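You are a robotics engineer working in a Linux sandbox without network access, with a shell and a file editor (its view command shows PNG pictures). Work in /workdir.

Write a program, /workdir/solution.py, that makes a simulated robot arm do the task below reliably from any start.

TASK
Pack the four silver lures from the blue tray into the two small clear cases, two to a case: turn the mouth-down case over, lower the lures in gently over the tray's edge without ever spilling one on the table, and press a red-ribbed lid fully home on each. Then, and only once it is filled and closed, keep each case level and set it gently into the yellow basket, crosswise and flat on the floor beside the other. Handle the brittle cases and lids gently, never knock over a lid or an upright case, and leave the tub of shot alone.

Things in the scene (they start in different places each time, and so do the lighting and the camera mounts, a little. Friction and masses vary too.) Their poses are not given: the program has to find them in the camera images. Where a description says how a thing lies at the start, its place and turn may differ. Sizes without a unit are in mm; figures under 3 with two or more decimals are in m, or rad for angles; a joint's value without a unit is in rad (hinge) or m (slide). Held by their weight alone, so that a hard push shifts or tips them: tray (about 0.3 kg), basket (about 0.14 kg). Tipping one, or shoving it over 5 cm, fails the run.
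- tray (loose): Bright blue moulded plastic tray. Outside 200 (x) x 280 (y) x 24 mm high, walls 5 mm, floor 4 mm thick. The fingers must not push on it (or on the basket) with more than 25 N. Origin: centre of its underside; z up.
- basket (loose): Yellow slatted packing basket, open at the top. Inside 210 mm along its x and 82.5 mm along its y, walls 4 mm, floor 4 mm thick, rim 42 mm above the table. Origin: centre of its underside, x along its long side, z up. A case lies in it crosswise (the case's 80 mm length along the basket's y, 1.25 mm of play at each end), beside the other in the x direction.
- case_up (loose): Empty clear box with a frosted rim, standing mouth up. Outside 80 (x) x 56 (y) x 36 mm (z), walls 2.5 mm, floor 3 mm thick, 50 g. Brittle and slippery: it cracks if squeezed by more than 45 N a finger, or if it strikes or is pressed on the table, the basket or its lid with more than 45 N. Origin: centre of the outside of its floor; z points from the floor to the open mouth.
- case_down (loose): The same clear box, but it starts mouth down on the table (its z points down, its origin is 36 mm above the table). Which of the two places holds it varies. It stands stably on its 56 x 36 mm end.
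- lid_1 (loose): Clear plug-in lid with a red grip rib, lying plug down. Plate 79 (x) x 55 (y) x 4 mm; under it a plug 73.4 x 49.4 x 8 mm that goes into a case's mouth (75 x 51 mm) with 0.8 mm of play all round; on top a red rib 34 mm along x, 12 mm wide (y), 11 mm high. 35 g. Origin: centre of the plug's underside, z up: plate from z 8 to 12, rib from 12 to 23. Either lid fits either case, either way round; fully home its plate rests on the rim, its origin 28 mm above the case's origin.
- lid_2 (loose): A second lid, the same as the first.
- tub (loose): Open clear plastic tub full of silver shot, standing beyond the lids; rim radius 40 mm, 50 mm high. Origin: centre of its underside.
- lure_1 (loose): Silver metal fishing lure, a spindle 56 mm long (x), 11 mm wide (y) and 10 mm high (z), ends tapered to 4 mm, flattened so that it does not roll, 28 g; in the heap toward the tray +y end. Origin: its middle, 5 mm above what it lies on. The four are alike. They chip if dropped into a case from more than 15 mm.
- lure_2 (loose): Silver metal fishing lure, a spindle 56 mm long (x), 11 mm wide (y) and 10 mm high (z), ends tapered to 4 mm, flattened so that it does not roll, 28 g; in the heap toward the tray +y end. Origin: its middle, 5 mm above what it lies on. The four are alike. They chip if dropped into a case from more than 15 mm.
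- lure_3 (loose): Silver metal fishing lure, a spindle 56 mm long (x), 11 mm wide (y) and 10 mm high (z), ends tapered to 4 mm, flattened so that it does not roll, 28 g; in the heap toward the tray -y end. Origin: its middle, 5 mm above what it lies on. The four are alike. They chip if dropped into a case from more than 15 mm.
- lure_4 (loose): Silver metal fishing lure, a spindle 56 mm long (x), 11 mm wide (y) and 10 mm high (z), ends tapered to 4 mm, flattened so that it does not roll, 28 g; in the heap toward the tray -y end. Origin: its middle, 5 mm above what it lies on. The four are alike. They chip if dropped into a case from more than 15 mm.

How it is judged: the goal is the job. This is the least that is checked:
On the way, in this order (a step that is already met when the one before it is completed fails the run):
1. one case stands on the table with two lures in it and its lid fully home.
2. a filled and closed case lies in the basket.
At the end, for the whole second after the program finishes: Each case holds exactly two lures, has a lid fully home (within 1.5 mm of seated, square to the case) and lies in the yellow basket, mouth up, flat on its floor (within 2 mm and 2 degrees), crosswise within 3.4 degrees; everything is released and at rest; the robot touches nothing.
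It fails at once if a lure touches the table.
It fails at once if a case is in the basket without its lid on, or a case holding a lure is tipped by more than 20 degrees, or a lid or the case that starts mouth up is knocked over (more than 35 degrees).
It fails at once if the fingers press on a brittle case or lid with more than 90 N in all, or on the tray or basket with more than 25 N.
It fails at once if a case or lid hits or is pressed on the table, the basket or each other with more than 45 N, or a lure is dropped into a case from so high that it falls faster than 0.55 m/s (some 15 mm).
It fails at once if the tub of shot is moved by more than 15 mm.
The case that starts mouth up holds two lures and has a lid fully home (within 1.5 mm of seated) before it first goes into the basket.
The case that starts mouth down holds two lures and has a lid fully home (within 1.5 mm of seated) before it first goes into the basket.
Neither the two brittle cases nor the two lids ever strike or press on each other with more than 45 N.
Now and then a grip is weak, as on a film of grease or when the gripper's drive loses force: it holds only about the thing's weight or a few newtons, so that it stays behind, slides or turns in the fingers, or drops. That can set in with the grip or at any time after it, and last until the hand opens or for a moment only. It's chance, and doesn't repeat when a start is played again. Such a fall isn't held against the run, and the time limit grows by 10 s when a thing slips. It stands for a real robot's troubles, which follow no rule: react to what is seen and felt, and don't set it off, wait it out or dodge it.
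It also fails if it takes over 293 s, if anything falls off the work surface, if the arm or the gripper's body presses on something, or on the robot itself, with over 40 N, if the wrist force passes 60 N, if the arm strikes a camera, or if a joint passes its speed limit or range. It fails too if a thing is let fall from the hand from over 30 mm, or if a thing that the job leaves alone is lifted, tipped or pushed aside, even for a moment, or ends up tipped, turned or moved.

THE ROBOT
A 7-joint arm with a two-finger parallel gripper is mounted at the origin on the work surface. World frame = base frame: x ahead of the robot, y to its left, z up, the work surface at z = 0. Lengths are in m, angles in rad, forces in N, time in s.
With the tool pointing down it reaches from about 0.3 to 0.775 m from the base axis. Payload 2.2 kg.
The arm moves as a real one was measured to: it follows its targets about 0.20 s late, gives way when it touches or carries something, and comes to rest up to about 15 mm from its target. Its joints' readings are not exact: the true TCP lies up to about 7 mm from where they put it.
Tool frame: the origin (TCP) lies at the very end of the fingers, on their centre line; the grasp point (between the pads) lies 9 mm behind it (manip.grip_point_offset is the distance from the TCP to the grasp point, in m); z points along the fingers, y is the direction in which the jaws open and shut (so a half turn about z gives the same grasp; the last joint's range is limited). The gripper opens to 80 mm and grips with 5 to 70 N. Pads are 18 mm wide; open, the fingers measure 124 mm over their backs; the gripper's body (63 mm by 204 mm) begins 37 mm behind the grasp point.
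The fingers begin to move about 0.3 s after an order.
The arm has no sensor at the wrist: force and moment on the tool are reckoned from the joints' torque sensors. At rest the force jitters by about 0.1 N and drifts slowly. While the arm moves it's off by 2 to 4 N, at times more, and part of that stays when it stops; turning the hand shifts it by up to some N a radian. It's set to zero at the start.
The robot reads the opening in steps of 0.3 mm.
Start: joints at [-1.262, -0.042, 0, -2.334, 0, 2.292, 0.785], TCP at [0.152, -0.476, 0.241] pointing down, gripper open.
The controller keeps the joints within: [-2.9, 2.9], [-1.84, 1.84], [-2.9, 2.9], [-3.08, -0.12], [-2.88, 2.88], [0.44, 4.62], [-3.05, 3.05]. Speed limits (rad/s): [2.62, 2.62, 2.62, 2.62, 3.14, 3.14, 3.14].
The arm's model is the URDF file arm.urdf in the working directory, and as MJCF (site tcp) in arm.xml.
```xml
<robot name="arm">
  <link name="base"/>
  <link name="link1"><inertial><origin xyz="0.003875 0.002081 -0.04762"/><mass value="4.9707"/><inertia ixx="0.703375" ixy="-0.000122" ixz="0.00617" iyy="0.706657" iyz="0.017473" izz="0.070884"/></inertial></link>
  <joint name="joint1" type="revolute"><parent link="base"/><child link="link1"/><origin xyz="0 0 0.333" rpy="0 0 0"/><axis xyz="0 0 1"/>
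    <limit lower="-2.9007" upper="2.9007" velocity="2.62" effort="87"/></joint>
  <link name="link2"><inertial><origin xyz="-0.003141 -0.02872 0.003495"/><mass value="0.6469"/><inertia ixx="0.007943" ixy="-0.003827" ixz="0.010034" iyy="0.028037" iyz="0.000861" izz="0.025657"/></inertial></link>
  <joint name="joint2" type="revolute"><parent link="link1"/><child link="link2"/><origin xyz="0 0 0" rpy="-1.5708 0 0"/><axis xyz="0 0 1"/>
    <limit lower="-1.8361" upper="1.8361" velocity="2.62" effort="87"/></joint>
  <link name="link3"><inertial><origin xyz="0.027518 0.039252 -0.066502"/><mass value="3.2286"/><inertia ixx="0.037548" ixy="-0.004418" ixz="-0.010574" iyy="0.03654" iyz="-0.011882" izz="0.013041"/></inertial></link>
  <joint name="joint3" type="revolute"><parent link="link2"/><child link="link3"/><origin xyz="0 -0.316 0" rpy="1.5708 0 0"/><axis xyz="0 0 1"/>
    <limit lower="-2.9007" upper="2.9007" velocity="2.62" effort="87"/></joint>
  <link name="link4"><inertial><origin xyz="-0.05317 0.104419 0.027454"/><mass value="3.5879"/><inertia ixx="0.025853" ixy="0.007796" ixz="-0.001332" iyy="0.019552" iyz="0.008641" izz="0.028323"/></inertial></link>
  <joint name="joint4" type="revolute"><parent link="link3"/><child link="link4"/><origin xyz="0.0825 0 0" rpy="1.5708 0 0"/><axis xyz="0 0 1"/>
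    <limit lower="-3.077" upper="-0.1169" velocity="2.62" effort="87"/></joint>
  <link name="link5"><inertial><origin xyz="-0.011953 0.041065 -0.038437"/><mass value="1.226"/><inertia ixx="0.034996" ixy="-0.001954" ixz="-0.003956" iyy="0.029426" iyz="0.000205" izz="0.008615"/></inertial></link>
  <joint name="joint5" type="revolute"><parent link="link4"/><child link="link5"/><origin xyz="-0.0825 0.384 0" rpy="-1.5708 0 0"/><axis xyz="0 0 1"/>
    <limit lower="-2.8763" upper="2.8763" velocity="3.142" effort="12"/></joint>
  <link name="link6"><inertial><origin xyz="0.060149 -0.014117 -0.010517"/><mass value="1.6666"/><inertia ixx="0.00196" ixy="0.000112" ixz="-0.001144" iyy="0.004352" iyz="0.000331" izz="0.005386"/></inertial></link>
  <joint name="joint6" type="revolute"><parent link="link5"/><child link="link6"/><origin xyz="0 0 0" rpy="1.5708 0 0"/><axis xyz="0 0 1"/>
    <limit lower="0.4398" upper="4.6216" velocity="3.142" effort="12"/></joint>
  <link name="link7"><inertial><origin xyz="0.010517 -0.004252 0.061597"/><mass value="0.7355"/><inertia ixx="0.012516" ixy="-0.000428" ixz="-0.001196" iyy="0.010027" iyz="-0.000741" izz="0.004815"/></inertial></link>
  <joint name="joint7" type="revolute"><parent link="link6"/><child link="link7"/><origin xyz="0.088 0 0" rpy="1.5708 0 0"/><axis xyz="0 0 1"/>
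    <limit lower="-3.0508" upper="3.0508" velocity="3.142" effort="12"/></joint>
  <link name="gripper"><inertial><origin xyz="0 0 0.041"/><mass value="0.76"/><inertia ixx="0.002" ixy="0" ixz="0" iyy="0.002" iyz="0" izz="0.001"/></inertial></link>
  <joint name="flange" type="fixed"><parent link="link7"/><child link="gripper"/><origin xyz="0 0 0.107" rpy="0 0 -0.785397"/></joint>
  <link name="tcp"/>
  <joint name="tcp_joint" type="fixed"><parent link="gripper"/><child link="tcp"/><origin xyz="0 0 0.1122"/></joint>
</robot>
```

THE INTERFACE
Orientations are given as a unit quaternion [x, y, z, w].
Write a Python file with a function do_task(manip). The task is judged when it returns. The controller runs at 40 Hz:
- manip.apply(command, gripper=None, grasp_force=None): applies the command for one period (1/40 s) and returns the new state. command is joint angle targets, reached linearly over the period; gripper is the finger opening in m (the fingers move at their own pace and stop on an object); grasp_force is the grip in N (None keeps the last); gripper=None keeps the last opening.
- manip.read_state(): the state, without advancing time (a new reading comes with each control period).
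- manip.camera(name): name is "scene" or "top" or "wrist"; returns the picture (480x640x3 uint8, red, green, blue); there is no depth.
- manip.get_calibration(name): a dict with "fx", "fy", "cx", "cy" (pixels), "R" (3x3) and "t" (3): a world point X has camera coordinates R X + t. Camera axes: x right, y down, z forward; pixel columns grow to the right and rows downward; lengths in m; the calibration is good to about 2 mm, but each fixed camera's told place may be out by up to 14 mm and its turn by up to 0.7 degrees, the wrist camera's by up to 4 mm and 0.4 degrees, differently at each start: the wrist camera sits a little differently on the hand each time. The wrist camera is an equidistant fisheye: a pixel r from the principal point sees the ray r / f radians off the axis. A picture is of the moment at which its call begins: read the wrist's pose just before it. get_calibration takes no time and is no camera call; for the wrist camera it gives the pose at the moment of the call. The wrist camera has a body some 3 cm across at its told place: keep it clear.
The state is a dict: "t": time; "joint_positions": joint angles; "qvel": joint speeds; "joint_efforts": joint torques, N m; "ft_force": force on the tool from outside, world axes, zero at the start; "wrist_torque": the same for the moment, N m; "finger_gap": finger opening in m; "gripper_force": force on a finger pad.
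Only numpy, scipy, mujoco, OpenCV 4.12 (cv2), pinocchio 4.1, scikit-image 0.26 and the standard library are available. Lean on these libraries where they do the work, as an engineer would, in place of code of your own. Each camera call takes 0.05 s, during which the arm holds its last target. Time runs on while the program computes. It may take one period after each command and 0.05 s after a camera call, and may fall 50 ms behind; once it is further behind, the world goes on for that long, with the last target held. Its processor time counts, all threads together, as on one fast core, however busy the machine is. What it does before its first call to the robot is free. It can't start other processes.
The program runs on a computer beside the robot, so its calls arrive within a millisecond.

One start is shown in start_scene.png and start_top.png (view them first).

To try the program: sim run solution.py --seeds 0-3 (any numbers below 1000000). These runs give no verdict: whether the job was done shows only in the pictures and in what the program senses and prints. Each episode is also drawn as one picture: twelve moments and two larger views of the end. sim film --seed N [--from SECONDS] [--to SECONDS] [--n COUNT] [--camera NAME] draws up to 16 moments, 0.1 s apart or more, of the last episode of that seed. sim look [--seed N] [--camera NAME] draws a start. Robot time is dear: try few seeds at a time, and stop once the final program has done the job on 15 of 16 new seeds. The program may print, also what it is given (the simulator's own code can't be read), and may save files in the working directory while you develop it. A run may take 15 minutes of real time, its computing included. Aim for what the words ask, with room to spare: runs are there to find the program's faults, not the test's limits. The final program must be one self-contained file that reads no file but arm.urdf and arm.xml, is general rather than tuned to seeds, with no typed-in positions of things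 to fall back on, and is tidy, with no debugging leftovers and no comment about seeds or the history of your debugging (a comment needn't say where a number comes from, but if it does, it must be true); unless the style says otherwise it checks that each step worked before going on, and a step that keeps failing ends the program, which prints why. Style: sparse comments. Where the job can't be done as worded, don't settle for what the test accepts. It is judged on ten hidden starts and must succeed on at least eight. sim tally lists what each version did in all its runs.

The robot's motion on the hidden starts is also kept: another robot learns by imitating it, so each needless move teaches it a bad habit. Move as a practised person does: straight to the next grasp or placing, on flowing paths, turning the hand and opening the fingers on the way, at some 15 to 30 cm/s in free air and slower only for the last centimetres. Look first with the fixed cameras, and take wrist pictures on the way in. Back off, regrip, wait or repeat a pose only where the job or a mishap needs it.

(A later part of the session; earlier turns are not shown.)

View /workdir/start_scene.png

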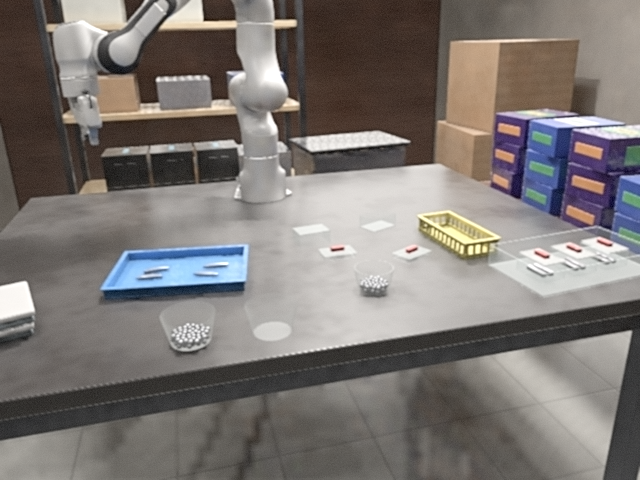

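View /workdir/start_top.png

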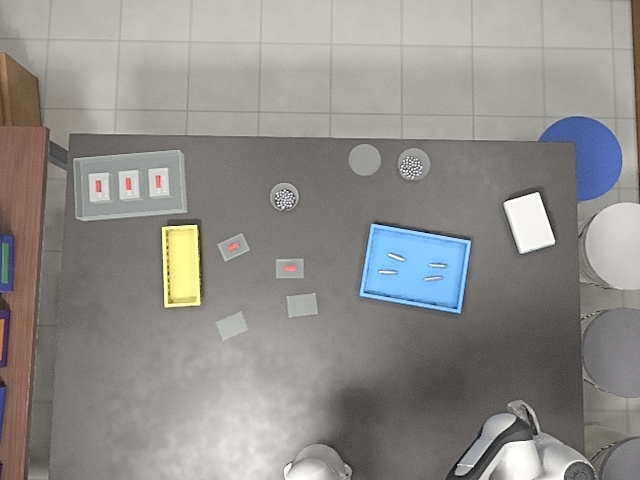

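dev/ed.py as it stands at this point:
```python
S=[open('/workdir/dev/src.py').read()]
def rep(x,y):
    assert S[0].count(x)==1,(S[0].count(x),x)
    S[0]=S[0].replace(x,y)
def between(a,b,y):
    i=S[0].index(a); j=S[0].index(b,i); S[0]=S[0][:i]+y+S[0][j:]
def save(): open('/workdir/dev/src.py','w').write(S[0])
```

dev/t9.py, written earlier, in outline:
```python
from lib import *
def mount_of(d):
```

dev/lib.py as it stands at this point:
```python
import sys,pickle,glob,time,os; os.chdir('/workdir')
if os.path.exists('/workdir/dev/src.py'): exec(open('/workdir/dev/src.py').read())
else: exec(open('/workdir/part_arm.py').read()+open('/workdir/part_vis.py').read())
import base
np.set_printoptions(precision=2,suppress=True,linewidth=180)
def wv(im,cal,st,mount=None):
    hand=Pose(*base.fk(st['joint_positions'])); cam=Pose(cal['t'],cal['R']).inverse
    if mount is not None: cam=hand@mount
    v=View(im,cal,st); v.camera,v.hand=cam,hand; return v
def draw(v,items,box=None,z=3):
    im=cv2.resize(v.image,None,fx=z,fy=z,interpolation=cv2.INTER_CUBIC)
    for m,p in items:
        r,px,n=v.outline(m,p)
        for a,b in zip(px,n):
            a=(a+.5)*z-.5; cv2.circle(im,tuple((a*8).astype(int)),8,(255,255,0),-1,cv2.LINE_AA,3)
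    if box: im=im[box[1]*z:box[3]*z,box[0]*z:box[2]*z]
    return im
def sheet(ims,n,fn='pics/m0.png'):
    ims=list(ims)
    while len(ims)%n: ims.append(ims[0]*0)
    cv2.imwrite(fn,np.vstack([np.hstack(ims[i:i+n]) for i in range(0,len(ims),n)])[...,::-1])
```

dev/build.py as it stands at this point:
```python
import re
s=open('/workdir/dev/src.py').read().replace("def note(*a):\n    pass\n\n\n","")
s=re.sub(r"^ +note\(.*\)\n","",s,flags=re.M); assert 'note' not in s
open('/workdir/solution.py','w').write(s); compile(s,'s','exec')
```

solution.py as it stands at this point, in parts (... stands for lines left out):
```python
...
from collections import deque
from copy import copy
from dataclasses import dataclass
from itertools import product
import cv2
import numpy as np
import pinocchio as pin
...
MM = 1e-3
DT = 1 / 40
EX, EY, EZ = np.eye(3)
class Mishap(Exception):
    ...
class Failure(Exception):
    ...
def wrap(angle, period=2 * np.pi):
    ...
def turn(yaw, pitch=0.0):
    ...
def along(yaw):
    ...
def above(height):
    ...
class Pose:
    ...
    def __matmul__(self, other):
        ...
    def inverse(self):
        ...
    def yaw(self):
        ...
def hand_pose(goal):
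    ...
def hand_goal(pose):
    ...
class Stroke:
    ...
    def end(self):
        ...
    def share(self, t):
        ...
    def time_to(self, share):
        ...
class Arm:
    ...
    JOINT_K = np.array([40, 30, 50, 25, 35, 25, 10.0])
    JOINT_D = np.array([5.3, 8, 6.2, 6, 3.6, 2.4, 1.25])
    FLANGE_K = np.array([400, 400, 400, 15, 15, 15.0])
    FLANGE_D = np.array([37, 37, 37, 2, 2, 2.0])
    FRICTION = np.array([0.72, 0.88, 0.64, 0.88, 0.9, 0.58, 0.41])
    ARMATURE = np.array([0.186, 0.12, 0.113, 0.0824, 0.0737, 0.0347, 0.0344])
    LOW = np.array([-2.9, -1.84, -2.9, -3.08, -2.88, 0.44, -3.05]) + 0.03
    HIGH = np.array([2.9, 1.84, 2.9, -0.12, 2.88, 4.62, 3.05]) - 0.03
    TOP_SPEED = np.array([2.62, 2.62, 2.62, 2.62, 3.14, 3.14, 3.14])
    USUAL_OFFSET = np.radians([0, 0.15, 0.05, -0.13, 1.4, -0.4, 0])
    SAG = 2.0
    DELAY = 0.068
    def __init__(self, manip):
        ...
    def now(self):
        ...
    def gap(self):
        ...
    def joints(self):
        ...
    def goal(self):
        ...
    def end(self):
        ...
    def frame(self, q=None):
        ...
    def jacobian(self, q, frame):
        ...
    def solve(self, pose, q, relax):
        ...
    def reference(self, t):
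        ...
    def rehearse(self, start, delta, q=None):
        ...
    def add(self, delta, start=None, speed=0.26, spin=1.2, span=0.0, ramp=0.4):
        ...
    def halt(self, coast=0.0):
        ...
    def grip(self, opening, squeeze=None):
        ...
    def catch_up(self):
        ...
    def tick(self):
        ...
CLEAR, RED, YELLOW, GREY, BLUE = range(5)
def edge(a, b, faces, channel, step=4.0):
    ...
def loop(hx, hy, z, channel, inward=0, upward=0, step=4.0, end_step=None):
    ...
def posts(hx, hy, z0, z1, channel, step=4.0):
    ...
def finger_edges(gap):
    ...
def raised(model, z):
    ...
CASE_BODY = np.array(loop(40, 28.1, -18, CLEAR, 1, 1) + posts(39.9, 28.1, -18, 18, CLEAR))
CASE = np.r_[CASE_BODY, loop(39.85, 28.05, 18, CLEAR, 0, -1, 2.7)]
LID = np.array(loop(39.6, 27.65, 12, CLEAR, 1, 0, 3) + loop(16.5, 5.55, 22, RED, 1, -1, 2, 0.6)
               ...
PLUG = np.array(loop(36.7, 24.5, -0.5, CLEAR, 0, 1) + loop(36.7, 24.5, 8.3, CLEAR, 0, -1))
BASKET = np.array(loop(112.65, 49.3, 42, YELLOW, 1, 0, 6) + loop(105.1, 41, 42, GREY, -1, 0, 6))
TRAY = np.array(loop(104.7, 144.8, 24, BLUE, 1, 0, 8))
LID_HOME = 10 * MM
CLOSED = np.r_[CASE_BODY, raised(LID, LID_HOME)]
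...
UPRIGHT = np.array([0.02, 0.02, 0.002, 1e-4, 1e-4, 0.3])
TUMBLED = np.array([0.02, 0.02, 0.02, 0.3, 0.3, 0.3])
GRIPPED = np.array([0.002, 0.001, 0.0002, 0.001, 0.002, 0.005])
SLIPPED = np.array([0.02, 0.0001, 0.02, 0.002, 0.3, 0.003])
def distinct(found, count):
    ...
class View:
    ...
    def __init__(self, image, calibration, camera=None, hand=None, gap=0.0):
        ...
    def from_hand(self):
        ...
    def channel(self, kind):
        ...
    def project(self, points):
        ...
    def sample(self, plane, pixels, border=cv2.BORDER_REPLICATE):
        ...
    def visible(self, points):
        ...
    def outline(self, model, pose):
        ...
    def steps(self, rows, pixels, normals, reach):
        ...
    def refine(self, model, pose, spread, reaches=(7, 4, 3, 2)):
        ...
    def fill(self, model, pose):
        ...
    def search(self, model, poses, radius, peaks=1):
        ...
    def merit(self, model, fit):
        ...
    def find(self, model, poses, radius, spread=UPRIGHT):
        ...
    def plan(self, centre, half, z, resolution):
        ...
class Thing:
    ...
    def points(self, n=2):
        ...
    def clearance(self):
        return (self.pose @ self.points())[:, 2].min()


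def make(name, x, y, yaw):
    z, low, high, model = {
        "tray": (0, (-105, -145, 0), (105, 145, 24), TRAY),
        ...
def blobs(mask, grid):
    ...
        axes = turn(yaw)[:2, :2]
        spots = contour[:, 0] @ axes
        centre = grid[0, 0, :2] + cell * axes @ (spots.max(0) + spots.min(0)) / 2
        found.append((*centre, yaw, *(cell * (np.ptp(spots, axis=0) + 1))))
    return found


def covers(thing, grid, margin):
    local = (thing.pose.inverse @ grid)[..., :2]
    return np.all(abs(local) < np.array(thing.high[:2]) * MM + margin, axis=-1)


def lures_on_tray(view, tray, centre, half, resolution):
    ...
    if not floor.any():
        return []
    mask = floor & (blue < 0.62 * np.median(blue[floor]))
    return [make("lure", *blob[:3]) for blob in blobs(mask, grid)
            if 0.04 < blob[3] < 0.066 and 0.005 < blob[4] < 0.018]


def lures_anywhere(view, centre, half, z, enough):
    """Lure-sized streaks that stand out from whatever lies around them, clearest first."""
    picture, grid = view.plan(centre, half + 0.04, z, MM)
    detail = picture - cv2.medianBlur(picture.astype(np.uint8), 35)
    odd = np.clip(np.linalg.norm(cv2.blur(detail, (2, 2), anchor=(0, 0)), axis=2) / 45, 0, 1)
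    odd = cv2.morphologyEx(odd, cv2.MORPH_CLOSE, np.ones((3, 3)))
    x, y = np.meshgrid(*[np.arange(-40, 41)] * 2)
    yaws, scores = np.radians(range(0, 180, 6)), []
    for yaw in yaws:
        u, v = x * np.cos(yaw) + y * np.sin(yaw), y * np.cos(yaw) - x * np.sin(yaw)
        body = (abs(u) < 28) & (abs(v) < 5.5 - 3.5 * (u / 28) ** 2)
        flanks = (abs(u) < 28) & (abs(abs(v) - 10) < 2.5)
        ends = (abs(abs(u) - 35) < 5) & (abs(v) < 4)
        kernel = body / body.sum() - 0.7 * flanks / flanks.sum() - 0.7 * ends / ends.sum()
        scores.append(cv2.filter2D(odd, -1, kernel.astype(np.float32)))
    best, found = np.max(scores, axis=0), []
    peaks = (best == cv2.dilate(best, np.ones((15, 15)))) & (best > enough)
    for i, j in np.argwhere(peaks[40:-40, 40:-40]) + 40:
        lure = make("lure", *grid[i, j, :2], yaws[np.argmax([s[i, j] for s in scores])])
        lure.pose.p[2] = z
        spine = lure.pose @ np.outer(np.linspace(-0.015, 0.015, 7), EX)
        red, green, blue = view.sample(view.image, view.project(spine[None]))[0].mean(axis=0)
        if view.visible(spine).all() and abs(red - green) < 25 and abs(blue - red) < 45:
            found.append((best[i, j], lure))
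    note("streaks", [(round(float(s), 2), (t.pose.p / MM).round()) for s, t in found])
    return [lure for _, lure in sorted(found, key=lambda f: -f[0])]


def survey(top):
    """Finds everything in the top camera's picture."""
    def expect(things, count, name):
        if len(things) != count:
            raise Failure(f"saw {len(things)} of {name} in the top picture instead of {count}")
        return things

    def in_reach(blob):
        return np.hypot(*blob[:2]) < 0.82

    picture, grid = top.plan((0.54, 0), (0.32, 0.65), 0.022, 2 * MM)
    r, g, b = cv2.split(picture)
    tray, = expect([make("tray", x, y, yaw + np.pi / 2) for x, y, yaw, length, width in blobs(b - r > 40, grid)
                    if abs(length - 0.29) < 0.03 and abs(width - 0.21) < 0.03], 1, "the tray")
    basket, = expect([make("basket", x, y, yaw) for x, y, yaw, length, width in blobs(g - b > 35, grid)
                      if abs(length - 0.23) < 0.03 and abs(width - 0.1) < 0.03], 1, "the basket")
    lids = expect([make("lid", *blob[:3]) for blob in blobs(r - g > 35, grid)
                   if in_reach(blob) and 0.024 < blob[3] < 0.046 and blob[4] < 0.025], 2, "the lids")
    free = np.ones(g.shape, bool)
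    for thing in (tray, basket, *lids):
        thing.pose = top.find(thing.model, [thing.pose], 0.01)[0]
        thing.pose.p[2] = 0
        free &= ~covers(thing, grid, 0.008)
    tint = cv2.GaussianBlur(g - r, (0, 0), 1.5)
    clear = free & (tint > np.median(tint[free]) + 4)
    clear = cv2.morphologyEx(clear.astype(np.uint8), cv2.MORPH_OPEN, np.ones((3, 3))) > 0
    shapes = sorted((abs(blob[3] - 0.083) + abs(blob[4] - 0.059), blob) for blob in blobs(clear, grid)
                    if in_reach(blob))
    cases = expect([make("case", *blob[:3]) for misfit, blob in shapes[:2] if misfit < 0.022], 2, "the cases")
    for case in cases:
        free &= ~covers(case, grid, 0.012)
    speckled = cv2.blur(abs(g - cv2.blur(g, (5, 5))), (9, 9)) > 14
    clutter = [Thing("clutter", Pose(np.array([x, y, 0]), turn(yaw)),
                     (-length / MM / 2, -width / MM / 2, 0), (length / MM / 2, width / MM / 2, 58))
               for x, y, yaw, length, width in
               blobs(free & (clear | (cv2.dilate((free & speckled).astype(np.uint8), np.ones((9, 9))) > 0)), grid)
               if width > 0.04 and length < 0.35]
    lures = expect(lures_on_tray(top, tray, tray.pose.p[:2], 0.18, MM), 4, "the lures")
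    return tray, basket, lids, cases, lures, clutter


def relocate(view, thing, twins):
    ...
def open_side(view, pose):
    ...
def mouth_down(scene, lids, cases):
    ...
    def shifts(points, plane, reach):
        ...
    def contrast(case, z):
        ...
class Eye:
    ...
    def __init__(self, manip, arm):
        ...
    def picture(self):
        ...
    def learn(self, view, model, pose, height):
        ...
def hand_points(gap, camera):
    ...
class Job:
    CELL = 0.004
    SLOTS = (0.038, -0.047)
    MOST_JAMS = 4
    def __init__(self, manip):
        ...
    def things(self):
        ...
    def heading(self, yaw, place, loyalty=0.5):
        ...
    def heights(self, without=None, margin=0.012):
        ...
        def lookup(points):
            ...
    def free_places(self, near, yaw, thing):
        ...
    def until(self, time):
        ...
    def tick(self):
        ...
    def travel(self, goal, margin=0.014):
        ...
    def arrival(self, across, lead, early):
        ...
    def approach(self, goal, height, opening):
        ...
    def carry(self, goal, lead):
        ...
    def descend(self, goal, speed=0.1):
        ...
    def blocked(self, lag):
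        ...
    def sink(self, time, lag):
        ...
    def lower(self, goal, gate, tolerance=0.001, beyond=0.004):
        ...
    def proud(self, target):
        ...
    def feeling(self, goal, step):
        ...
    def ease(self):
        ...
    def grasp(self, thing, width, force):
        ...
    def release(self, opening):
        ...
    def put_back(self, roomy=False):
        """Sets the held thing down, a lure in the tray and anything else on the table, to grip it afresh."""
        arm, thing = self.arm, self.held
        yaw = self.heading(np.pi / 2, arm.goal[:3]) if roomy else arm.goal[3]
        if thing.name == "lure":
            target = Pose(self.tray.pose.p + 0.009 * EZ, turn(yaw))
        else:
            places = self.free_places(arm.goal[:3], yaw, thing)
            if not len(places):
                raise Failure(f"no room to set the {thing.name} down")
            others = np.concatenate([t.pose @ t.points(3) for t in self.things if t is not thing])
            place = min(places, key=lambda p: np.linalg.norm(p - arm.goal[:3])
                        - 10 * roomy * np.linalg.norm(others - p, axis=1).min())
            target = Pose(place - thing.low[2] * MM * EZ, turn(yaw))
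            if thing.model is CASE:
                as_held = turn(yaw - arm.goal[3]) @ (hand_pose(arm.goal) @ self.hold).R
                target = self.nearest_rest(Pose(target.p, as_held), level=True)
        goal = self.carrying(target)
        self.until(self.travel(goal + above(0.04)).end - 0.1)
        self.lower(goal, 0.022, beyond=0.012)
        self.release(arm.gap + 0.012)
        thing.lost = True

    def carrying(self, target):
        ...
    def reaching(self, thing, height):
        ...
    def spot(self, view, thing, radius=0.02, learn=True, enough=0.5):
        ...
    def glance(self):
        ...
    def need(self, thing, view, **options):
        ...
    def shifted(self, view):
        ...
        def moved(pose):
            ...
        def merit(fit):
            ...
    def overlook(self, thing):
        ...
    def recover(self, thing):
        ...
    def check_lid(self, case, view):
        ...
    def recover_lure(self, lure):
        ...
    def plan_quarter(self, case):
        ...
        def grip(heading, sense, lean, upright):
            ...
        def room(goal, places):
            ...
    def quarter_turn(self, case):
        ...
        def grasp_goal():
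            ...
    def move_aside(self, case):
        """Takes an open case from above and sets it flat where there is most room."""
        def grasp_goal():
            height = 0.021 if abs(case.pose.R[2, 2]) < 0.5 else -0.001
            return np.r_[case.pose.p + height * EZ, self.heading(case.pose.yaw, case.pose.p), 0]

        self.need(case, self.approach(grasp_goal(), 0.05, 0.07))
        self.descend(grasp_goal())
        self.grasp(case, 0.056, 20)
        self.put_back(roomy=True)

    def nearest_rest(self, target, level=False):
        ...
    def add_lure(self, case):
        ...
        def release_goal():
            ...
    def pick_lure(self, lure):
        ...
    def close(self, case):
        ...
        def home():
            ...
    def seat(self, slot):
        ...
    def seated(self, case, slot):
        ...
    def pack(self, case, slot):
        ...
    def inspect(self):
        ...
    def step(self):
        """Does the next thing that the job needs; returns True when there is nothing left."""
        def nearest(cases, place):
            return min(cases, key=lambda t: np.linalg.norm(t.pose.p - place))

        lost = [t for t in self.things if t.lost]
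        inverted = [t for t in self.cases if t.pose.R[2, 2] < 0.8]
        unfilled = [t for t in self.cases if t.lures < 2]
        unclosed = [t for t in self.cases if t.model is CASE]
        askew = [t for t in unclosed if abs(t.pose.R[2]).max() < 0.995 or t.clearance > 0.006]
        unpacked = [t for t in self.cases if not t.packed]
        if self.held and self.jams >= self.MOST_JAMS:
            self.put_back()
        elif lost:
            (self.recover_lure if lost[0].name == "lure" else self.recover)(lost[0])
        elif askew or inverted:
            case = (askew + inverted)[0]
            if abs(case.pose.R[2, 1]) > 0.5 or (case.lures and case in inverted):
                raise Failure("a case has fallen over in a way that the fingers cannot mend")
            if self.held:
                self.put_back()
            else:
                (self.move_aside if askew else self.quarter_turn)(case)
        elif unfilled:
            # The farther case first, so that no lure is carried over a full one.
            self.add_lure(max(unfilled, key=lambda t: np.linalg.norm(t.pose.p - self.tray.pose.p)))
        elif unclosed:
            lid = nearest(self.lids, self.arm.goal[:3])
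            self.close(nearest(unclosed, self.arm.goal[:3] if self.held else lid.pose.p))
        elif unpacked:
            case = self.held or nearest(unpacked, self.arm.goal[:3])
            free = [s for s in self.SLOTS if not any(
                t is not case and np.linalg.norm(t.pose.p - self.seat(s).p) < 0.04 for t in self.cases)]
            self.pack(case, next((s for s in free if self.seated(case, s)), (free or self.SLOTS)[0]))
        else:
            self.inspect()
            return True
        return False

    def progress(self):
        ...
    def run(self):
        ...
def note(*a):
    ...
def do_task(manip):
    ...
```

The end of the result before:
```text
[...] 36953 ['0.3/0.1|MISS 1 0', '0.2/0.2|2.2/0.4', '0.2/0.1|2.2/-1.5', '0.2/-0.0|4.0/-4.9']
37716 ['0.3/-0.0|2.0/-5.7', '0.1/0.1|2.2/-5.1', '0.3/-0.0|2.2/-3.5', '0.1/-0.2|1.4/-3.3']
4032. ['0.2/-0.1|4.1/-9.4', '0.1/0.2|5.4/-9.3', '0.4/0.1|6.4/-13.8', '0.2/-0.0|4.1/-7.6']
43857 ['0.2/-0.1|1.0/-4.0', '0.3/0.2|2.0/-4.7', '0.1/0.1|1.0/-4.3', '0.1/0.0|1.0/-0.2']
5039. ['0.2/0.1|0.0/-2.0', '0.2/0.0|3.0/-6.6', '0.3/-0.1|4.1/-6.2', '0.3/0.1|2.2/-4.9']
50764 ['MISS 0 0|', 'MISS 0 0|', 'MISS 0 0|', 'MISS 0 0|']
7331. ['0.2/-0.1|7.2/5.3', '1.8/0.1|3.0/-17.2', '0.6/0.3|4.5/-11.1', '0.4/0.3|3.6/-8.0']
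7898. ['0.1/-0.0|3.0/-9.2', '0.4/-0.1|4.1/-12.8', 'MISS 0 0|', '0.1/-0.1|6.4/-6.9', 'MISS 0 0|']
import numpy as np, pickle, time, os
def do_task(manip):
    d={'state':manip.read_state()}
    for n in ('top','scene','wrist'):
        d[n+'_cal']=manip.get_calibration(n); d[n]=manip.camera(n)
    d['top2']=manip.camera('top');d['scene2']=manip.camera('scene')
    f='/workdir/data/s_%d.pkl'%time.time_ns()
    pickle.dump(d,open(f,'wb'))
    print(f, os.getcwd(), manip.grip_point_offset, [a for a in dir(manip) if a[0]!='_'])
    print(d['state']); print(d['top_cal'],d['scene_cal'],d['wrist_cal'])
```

```bash
cd /workdir/dev; python3 - <<'E'
from ed import *
between("    mask = covers(tray, grid, -0.012) & (blue","def lures_anywhere","""    floor, found = covers(tray, grid, -0.012) & (around > 0.04), []
    for ratio in (0.7, 0.5, 0.35, 0.2):  # the lower ones part a lure from a glint on the tray
        found += [blob for blob in blobs(floor & (blue < ratio * around), grid)
                  if 0.033 < blob[3] < 0.064 and 0.004 < blob[4] < 0.0165
                  and all(np.hypot(blob[0] - f[0], blob[1] - f[1]) > 0.011 for f in found)]
    return [make("lure", *blob[:3]) for blob in found]


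""")
save()
E
python3 t18.py | cut -c1-150 | grep "^4 \|23978\|7331\|34430"
cat > grab2.py <<'E'
exec(open('/workdir/dev/src.py').read())
import pickle,time,builtins
def do_task(m):
    class W:
        grip_point_offset=m.grip_point_offset; read_state=staticmethod(m.read_state); get_calibration=staticmethod(m.get_calibration)
        def camera(s,n): d[n+'_cal']=m.get_calibration(n); d[n]=m.camera(n); return d[n]
    d={'state':m.read_state()}; sv=[]
    def mx(*a,**k):
        if 'key' in k and isinstance(a[0],list) and isinstance(a[0][0],Thing): sv.append([round(float(k['key'](c)),2) for c in a[0]])
        return builtins.max(*a,**k)
    globals()['max']=mx
    try:
        j=Job(W()); del globals()['max']; c=[c for c in j.cases if c.pose.R[2,2]<0][0]; g,a=j.plan_quarter(c)
        print('OK',sv,'clutter',len(j.clutter),'plan',g is not None and np.round(np.linalg.norm((a.p-c.pose.p)[:2])*1e3))
    except Failure as e: print('FAIL',e)
    f='/workdir/data/g_%d.pkl'%(abs(d['top_cal']['t'][0])*1e6); pickle.dump(d,open(f,'wb')); print(f)
E
cd ..; sim run dev/grab2.py --seeds 100-129 | grep "OK\|FAIL\|rror\|g_" | paste - - | cut -c1-150
```

```text
4 4 4 4 4 4 4 4 4 4 4 4 
23978 ['MISS 1 0|4.5/-5.9', 'MISS 1 0|5.4/2.0', 'MISS 2 0|7.2/-4.9', 'MISS 1 0|3.2/2.0', 'MISS 1 0|3.6/2.0']
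34430 ['0.3/-0.1|4.2/-5.1', '0.4/0.6|7.1/1.7', '2.7/-0.5|10.8/5.4', '0.4/-0.0|4.2/-3.4']
7331. ['0.2/-0.1|7.2/5.3', '1.8/0.1|3.0/-17.2', '0.6/0.3|4.5/-11.1', '0.4/0.3|3.6/-8.0']
    FAIL saw 1 of the cases in the top picture instead of 2	    /workdir/data/g_3620.pkl
    OK [[0.8, -0.82]] clutter 5 plan 20.0	    /workdir/data/g_23063.pkl
    OK [[-0.77, 0.65]] clutter 3 plan 0.0	    /workdir/data/g_26909.pkl
    OK [[-0.89, 0.99]] clutter 4 plan 117.0	    /workdir/data/g_42174.pkl
    OK [[-0.69, 0.18]] clutter 5 plan 0.0	    /workdir/data/g_8898.pkl
    OK [[0.92, -0.56]] clutter 3 plan 60.0	    /workdir/data/g_49373.pkl
    OK [[0.58, -0.59]] clutter 4 plan 0.0	    /workdir/data/g_38703.pkl
    OK [[-0.82, 0.75]] clutter 5 plan 0.0	    /workdir/data/g_9210.pkl
    OK [[0.56, -0.63]] clutter 5 plan 0.0	    /workdir/data/g_3562.pkl
    OK [[0.77, -0.87]] clutter 4 plan False	    /workdir/data/g_30355.pkl
    OK [[0.3, -0.54]] clutter 4 plan 100.0	    /workdir/data/g_35651.pkl
    OK [[0.87, -0.89]] clutter 4 plan 20.0	    /workdir/data/g_12025.pkl
    OK [[0.49, -0.63]] clutter 4 plan 0.0	    /workdir/data/g_23820.pkl
    OK [[0.57, -0.67]] clutter 5 plan 40.0	    /workdir/data/g_48544.pkl
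    OK [[0.74, -0.67]] clutter 4 plan 0.0	    /workdir/data/g_1045.pkl
    OK [[-0.55, 0.19]] clutter 4 plan 20.0	    /workdir/data/g_30874.pkl
    OK [[0.68, -0.66]] clutter 5 plan 0.0	    /workdir/data/g_52303.pkl
    OK [[0.85, -0.77]] clutter 4 plan 20.0	    /workdir/data/g_49046.pkl
    OK [[0.68, -0.87]] clutter 4 plan 190.0	    /workdir/data/g_61380.pkl
    OK [[-0.84, 0.8]] clutter 5 plan 0.0	    /workdir/data/g_54967.pkl
    OK [[0.72, -0.83]] clutter 6 plan 63.0	    /workdir/data/g_3095.pkl
    OK [[0.66, -0.64]] clutter 4 plan 0.0	    /workdir/data/g_11065.pkl
    OK [[0.76, -0.54]] clutter 4 plan 0.0	    /workdir/data/g_39287.pkl
    OK [[0.72, -0.7]] clutter 3 plan 89.0	    /workdir/data/g_21922.pkl
    OK [[-0.86, 0.63]] clutter 3 plan 45.0	    /workdir/data/g_40307.pkl
    OK [[0.78, -0.89]] clutter 4 plan 28.0	    /workdir/data/g_39999.pkl
    OK [[0.75, -0.54]] clutter 4 plan 108.0	    /workdir/data/g_20450.pkl
    OK [[0.79, -0.74]] clutter 3 plan 57.0	    /workdir/data/g_16039.pkl
    OK [[-0.56, 0.94]] clutter 5 plan 0.0	    /workdir/data/g_12301.pkl
    OK [[-0.82, -0.13]] clutter 6 plan False	    /workdir/data/g_49649.pkl
```

```bash
cd /workdir/dev; cat > t20.py <<'E'
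from t9 import *
import lib
ims=[]
for f in ('3620','30355','49649'):
    d=pickle.load(open('data/g_%s.pkl'%f,'rb')); top=View(d['top'],d['top_cal'])
    pic,grid=top.plan((0.54, 0), (0.32, 0.65), 0.022, 2 * MM); r,g,b=cv2.split(pic); tint=cv2.GaussianBlur(g-r,(0,0),1.5)
    a=pic.astype('u1').copy()
    try:
        tray,bk,lids,cases,lures,cl=survey(top)
        for t in [tray,bk,*lids,*cases,*cl]:
            c=((t.pose@t.points())[:,:2]-grid[0,0,:2])/.002; cv2.polylines(a,[cv2.convexHull(c.astype('i4'))],True,(0,255,0))
    except Failure as e: print(e)
    t=np.dstack([np.clip(128+12*(tint-np.median(tint)),0,255).astype('u1')]*3)
    ims+= [cv2.resize(np.rot90(x[130:600]).copy(),None,fx=2,fy=2) for x in (a,t)]
sheet(ims,2)
E
python3 t20.py
```

View /workdir/pics/m0.png

```text
saw 1 of the cases in the top picture instead of 2
```

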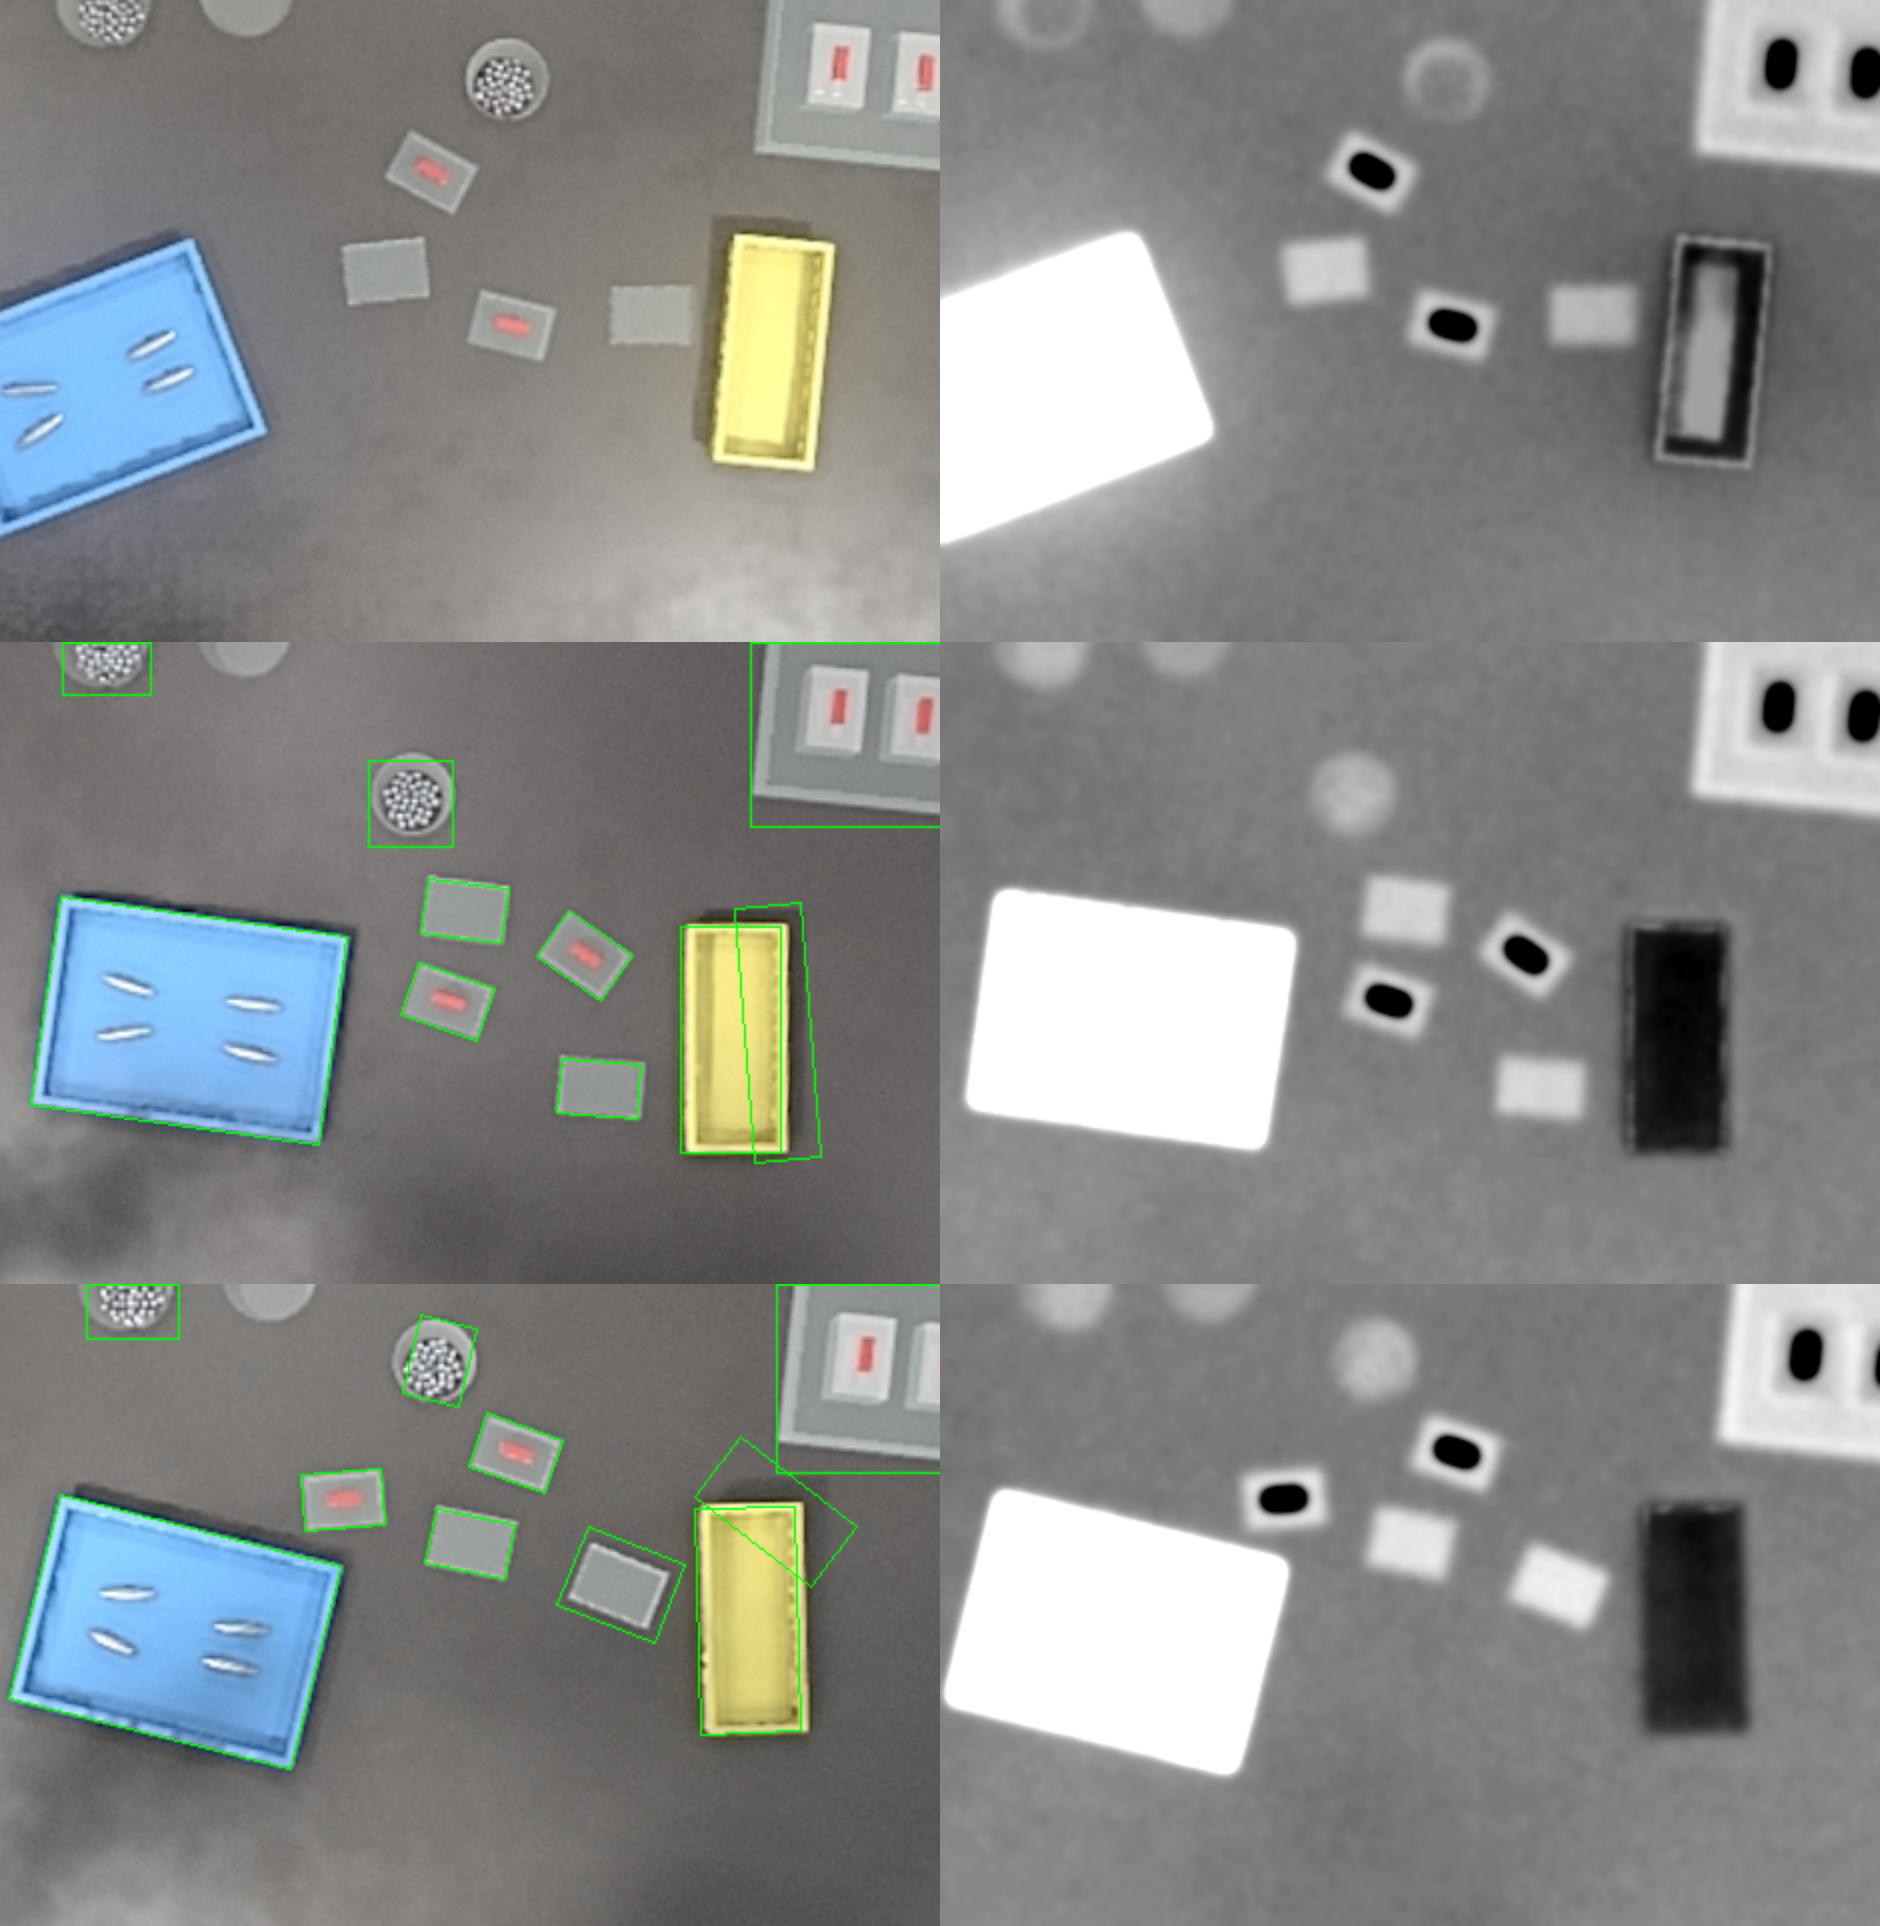

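```bash
cd /workdir/dev; python3 - <<'E'
from ed import *
between("    clear = free & (tint > np.median","    lures = expect(lures_on_tray","""    tint -= np.median(tint[free])
    shapes = [(abs(blob[3] - 0.083) + abs(blob[4] - 0.059), make("case", *blob[:3]))
              for level in (1.5, 2.25, 3, 4, 5, 6)
              for blob in blobs(solid(free & (tint > level), 5), grid) if in_reach(blob)]
    cases = []
    for misfit, case in sorted(shapes, key=lambda shape: shape[0]):
        if misfit < 0.016 and len(cases) < 2 and not any(covers(c, case.pose.p, 0) for c in cases):
            cases.append(case)
    for case in expect(cases, 2, "the cases"):
        free &= ~covers(case, grid, 0.012)
    shot = solid(free & (cv2.blur(abs(g - cv2.blur(g, (5, 5))), (9, 9)) > 10), 13)
    clutter = []
    for x, y, yaw, *size in blobs(shot | solid(free & (tint > 4), 17), grid):
        if size[0] < 0.35:
            half = np.maximum(size, 0.088) / MM / 2
            clutter.append(Thing("clutter", Pose(np.array([x, y, 0]), turn(yaw)), (*-half, 0), (*half, 58)))
""")
rep("def covers(thing","""def solid(mask, cells):
    disc = cv2.getStructuringElement(cv2.MORPH_ELLIPSE, (cells, cells))
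    return cv2.morphologyEx(mask.astype(np.uint8), cv2.MORPH_OPEN, disc) > 0


def covers(thing""")
rep("""        self.release(arm.gap + 0.012)
        thing.lost = True
""","""        self.release(arm.gap + 0.012)
        thing.lost = True
        return target
""")
rep("""        self.put_back(roomy=True)
""","""        doubtful = case.askew
        target = self.put_back(roomy=True)
        case.pose, case.lost = Pose(np.r_[case.pose.p[:2], target.p[2]], target.R), doubtful
""")
rep("""        return (self.pose @ self.points())[:, 2].min()
""","""        return (self.pose @ self.points())[:, 2].min()

    @property
    def askew(self):
        return abs(self.pose.R[2]).max() < 0.995 or self.clearance > 0.006
""")
rep("askew = [t for t in unclosed if abs(t.pose.R[2]).max() < 0.995 or t.clearance > 0.006]","askew = [t for t in unclosed if t.askew]")
save()
E
cat > t21.py <<'E'
from t9 import *
import lib
ims=[]
class M:
    grip_point_offset=.009
    def __init__(s,d): s.d=d
    def read_state(s): return s.d['state']
    def get_calibration(s,n): return s.d[n+'_cal']
    def camera(s,n): return s.d[n]
for f in sorted(glob.glob('data/g_*'))+sorted(glob.glob('data/s_*')):
    d=pickle.load(open(f,'rb')); top=View(d['top'],d['top_cal'])
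    pic,grid=top.plan((0.54, 0), (0.32, 0.65), 0.022, 2 * MM); a=pic.astype('u1').copy()
    try:
        j=Job(M(d)); c=[c for c in j.cases if c.pose.R[2,2]<0][0]; g,af=j.plan_quarter(c)
        if g is None: print(f,'no plan',c.pose.p,c.pose.yaw)
        for t in j.things:
            cc=((t.pose@t.points())[:,:2]-grid[0,0,:2])/.002; cv2.polylines(a,[cv2.convexHull(cc.astype('i4'))],True,(255,0,255) if t is c else (0,255,0) if t.name!='clutter' else (255,0,0))
    except Failure as e: print(f,e)
    ims.append(cv2.resize(np.rot90(a[130:600]).copy(),None,fx=.7,fy=.7,interpolation=cv2.INTER_AREA))
sheet(ims,6)
E
python3 t21.py
```

View /workdir/pics/m0.png

```text
data/g_30355.pkl no plan [0.59 0.08 0.02] 1.7004988881725887
```

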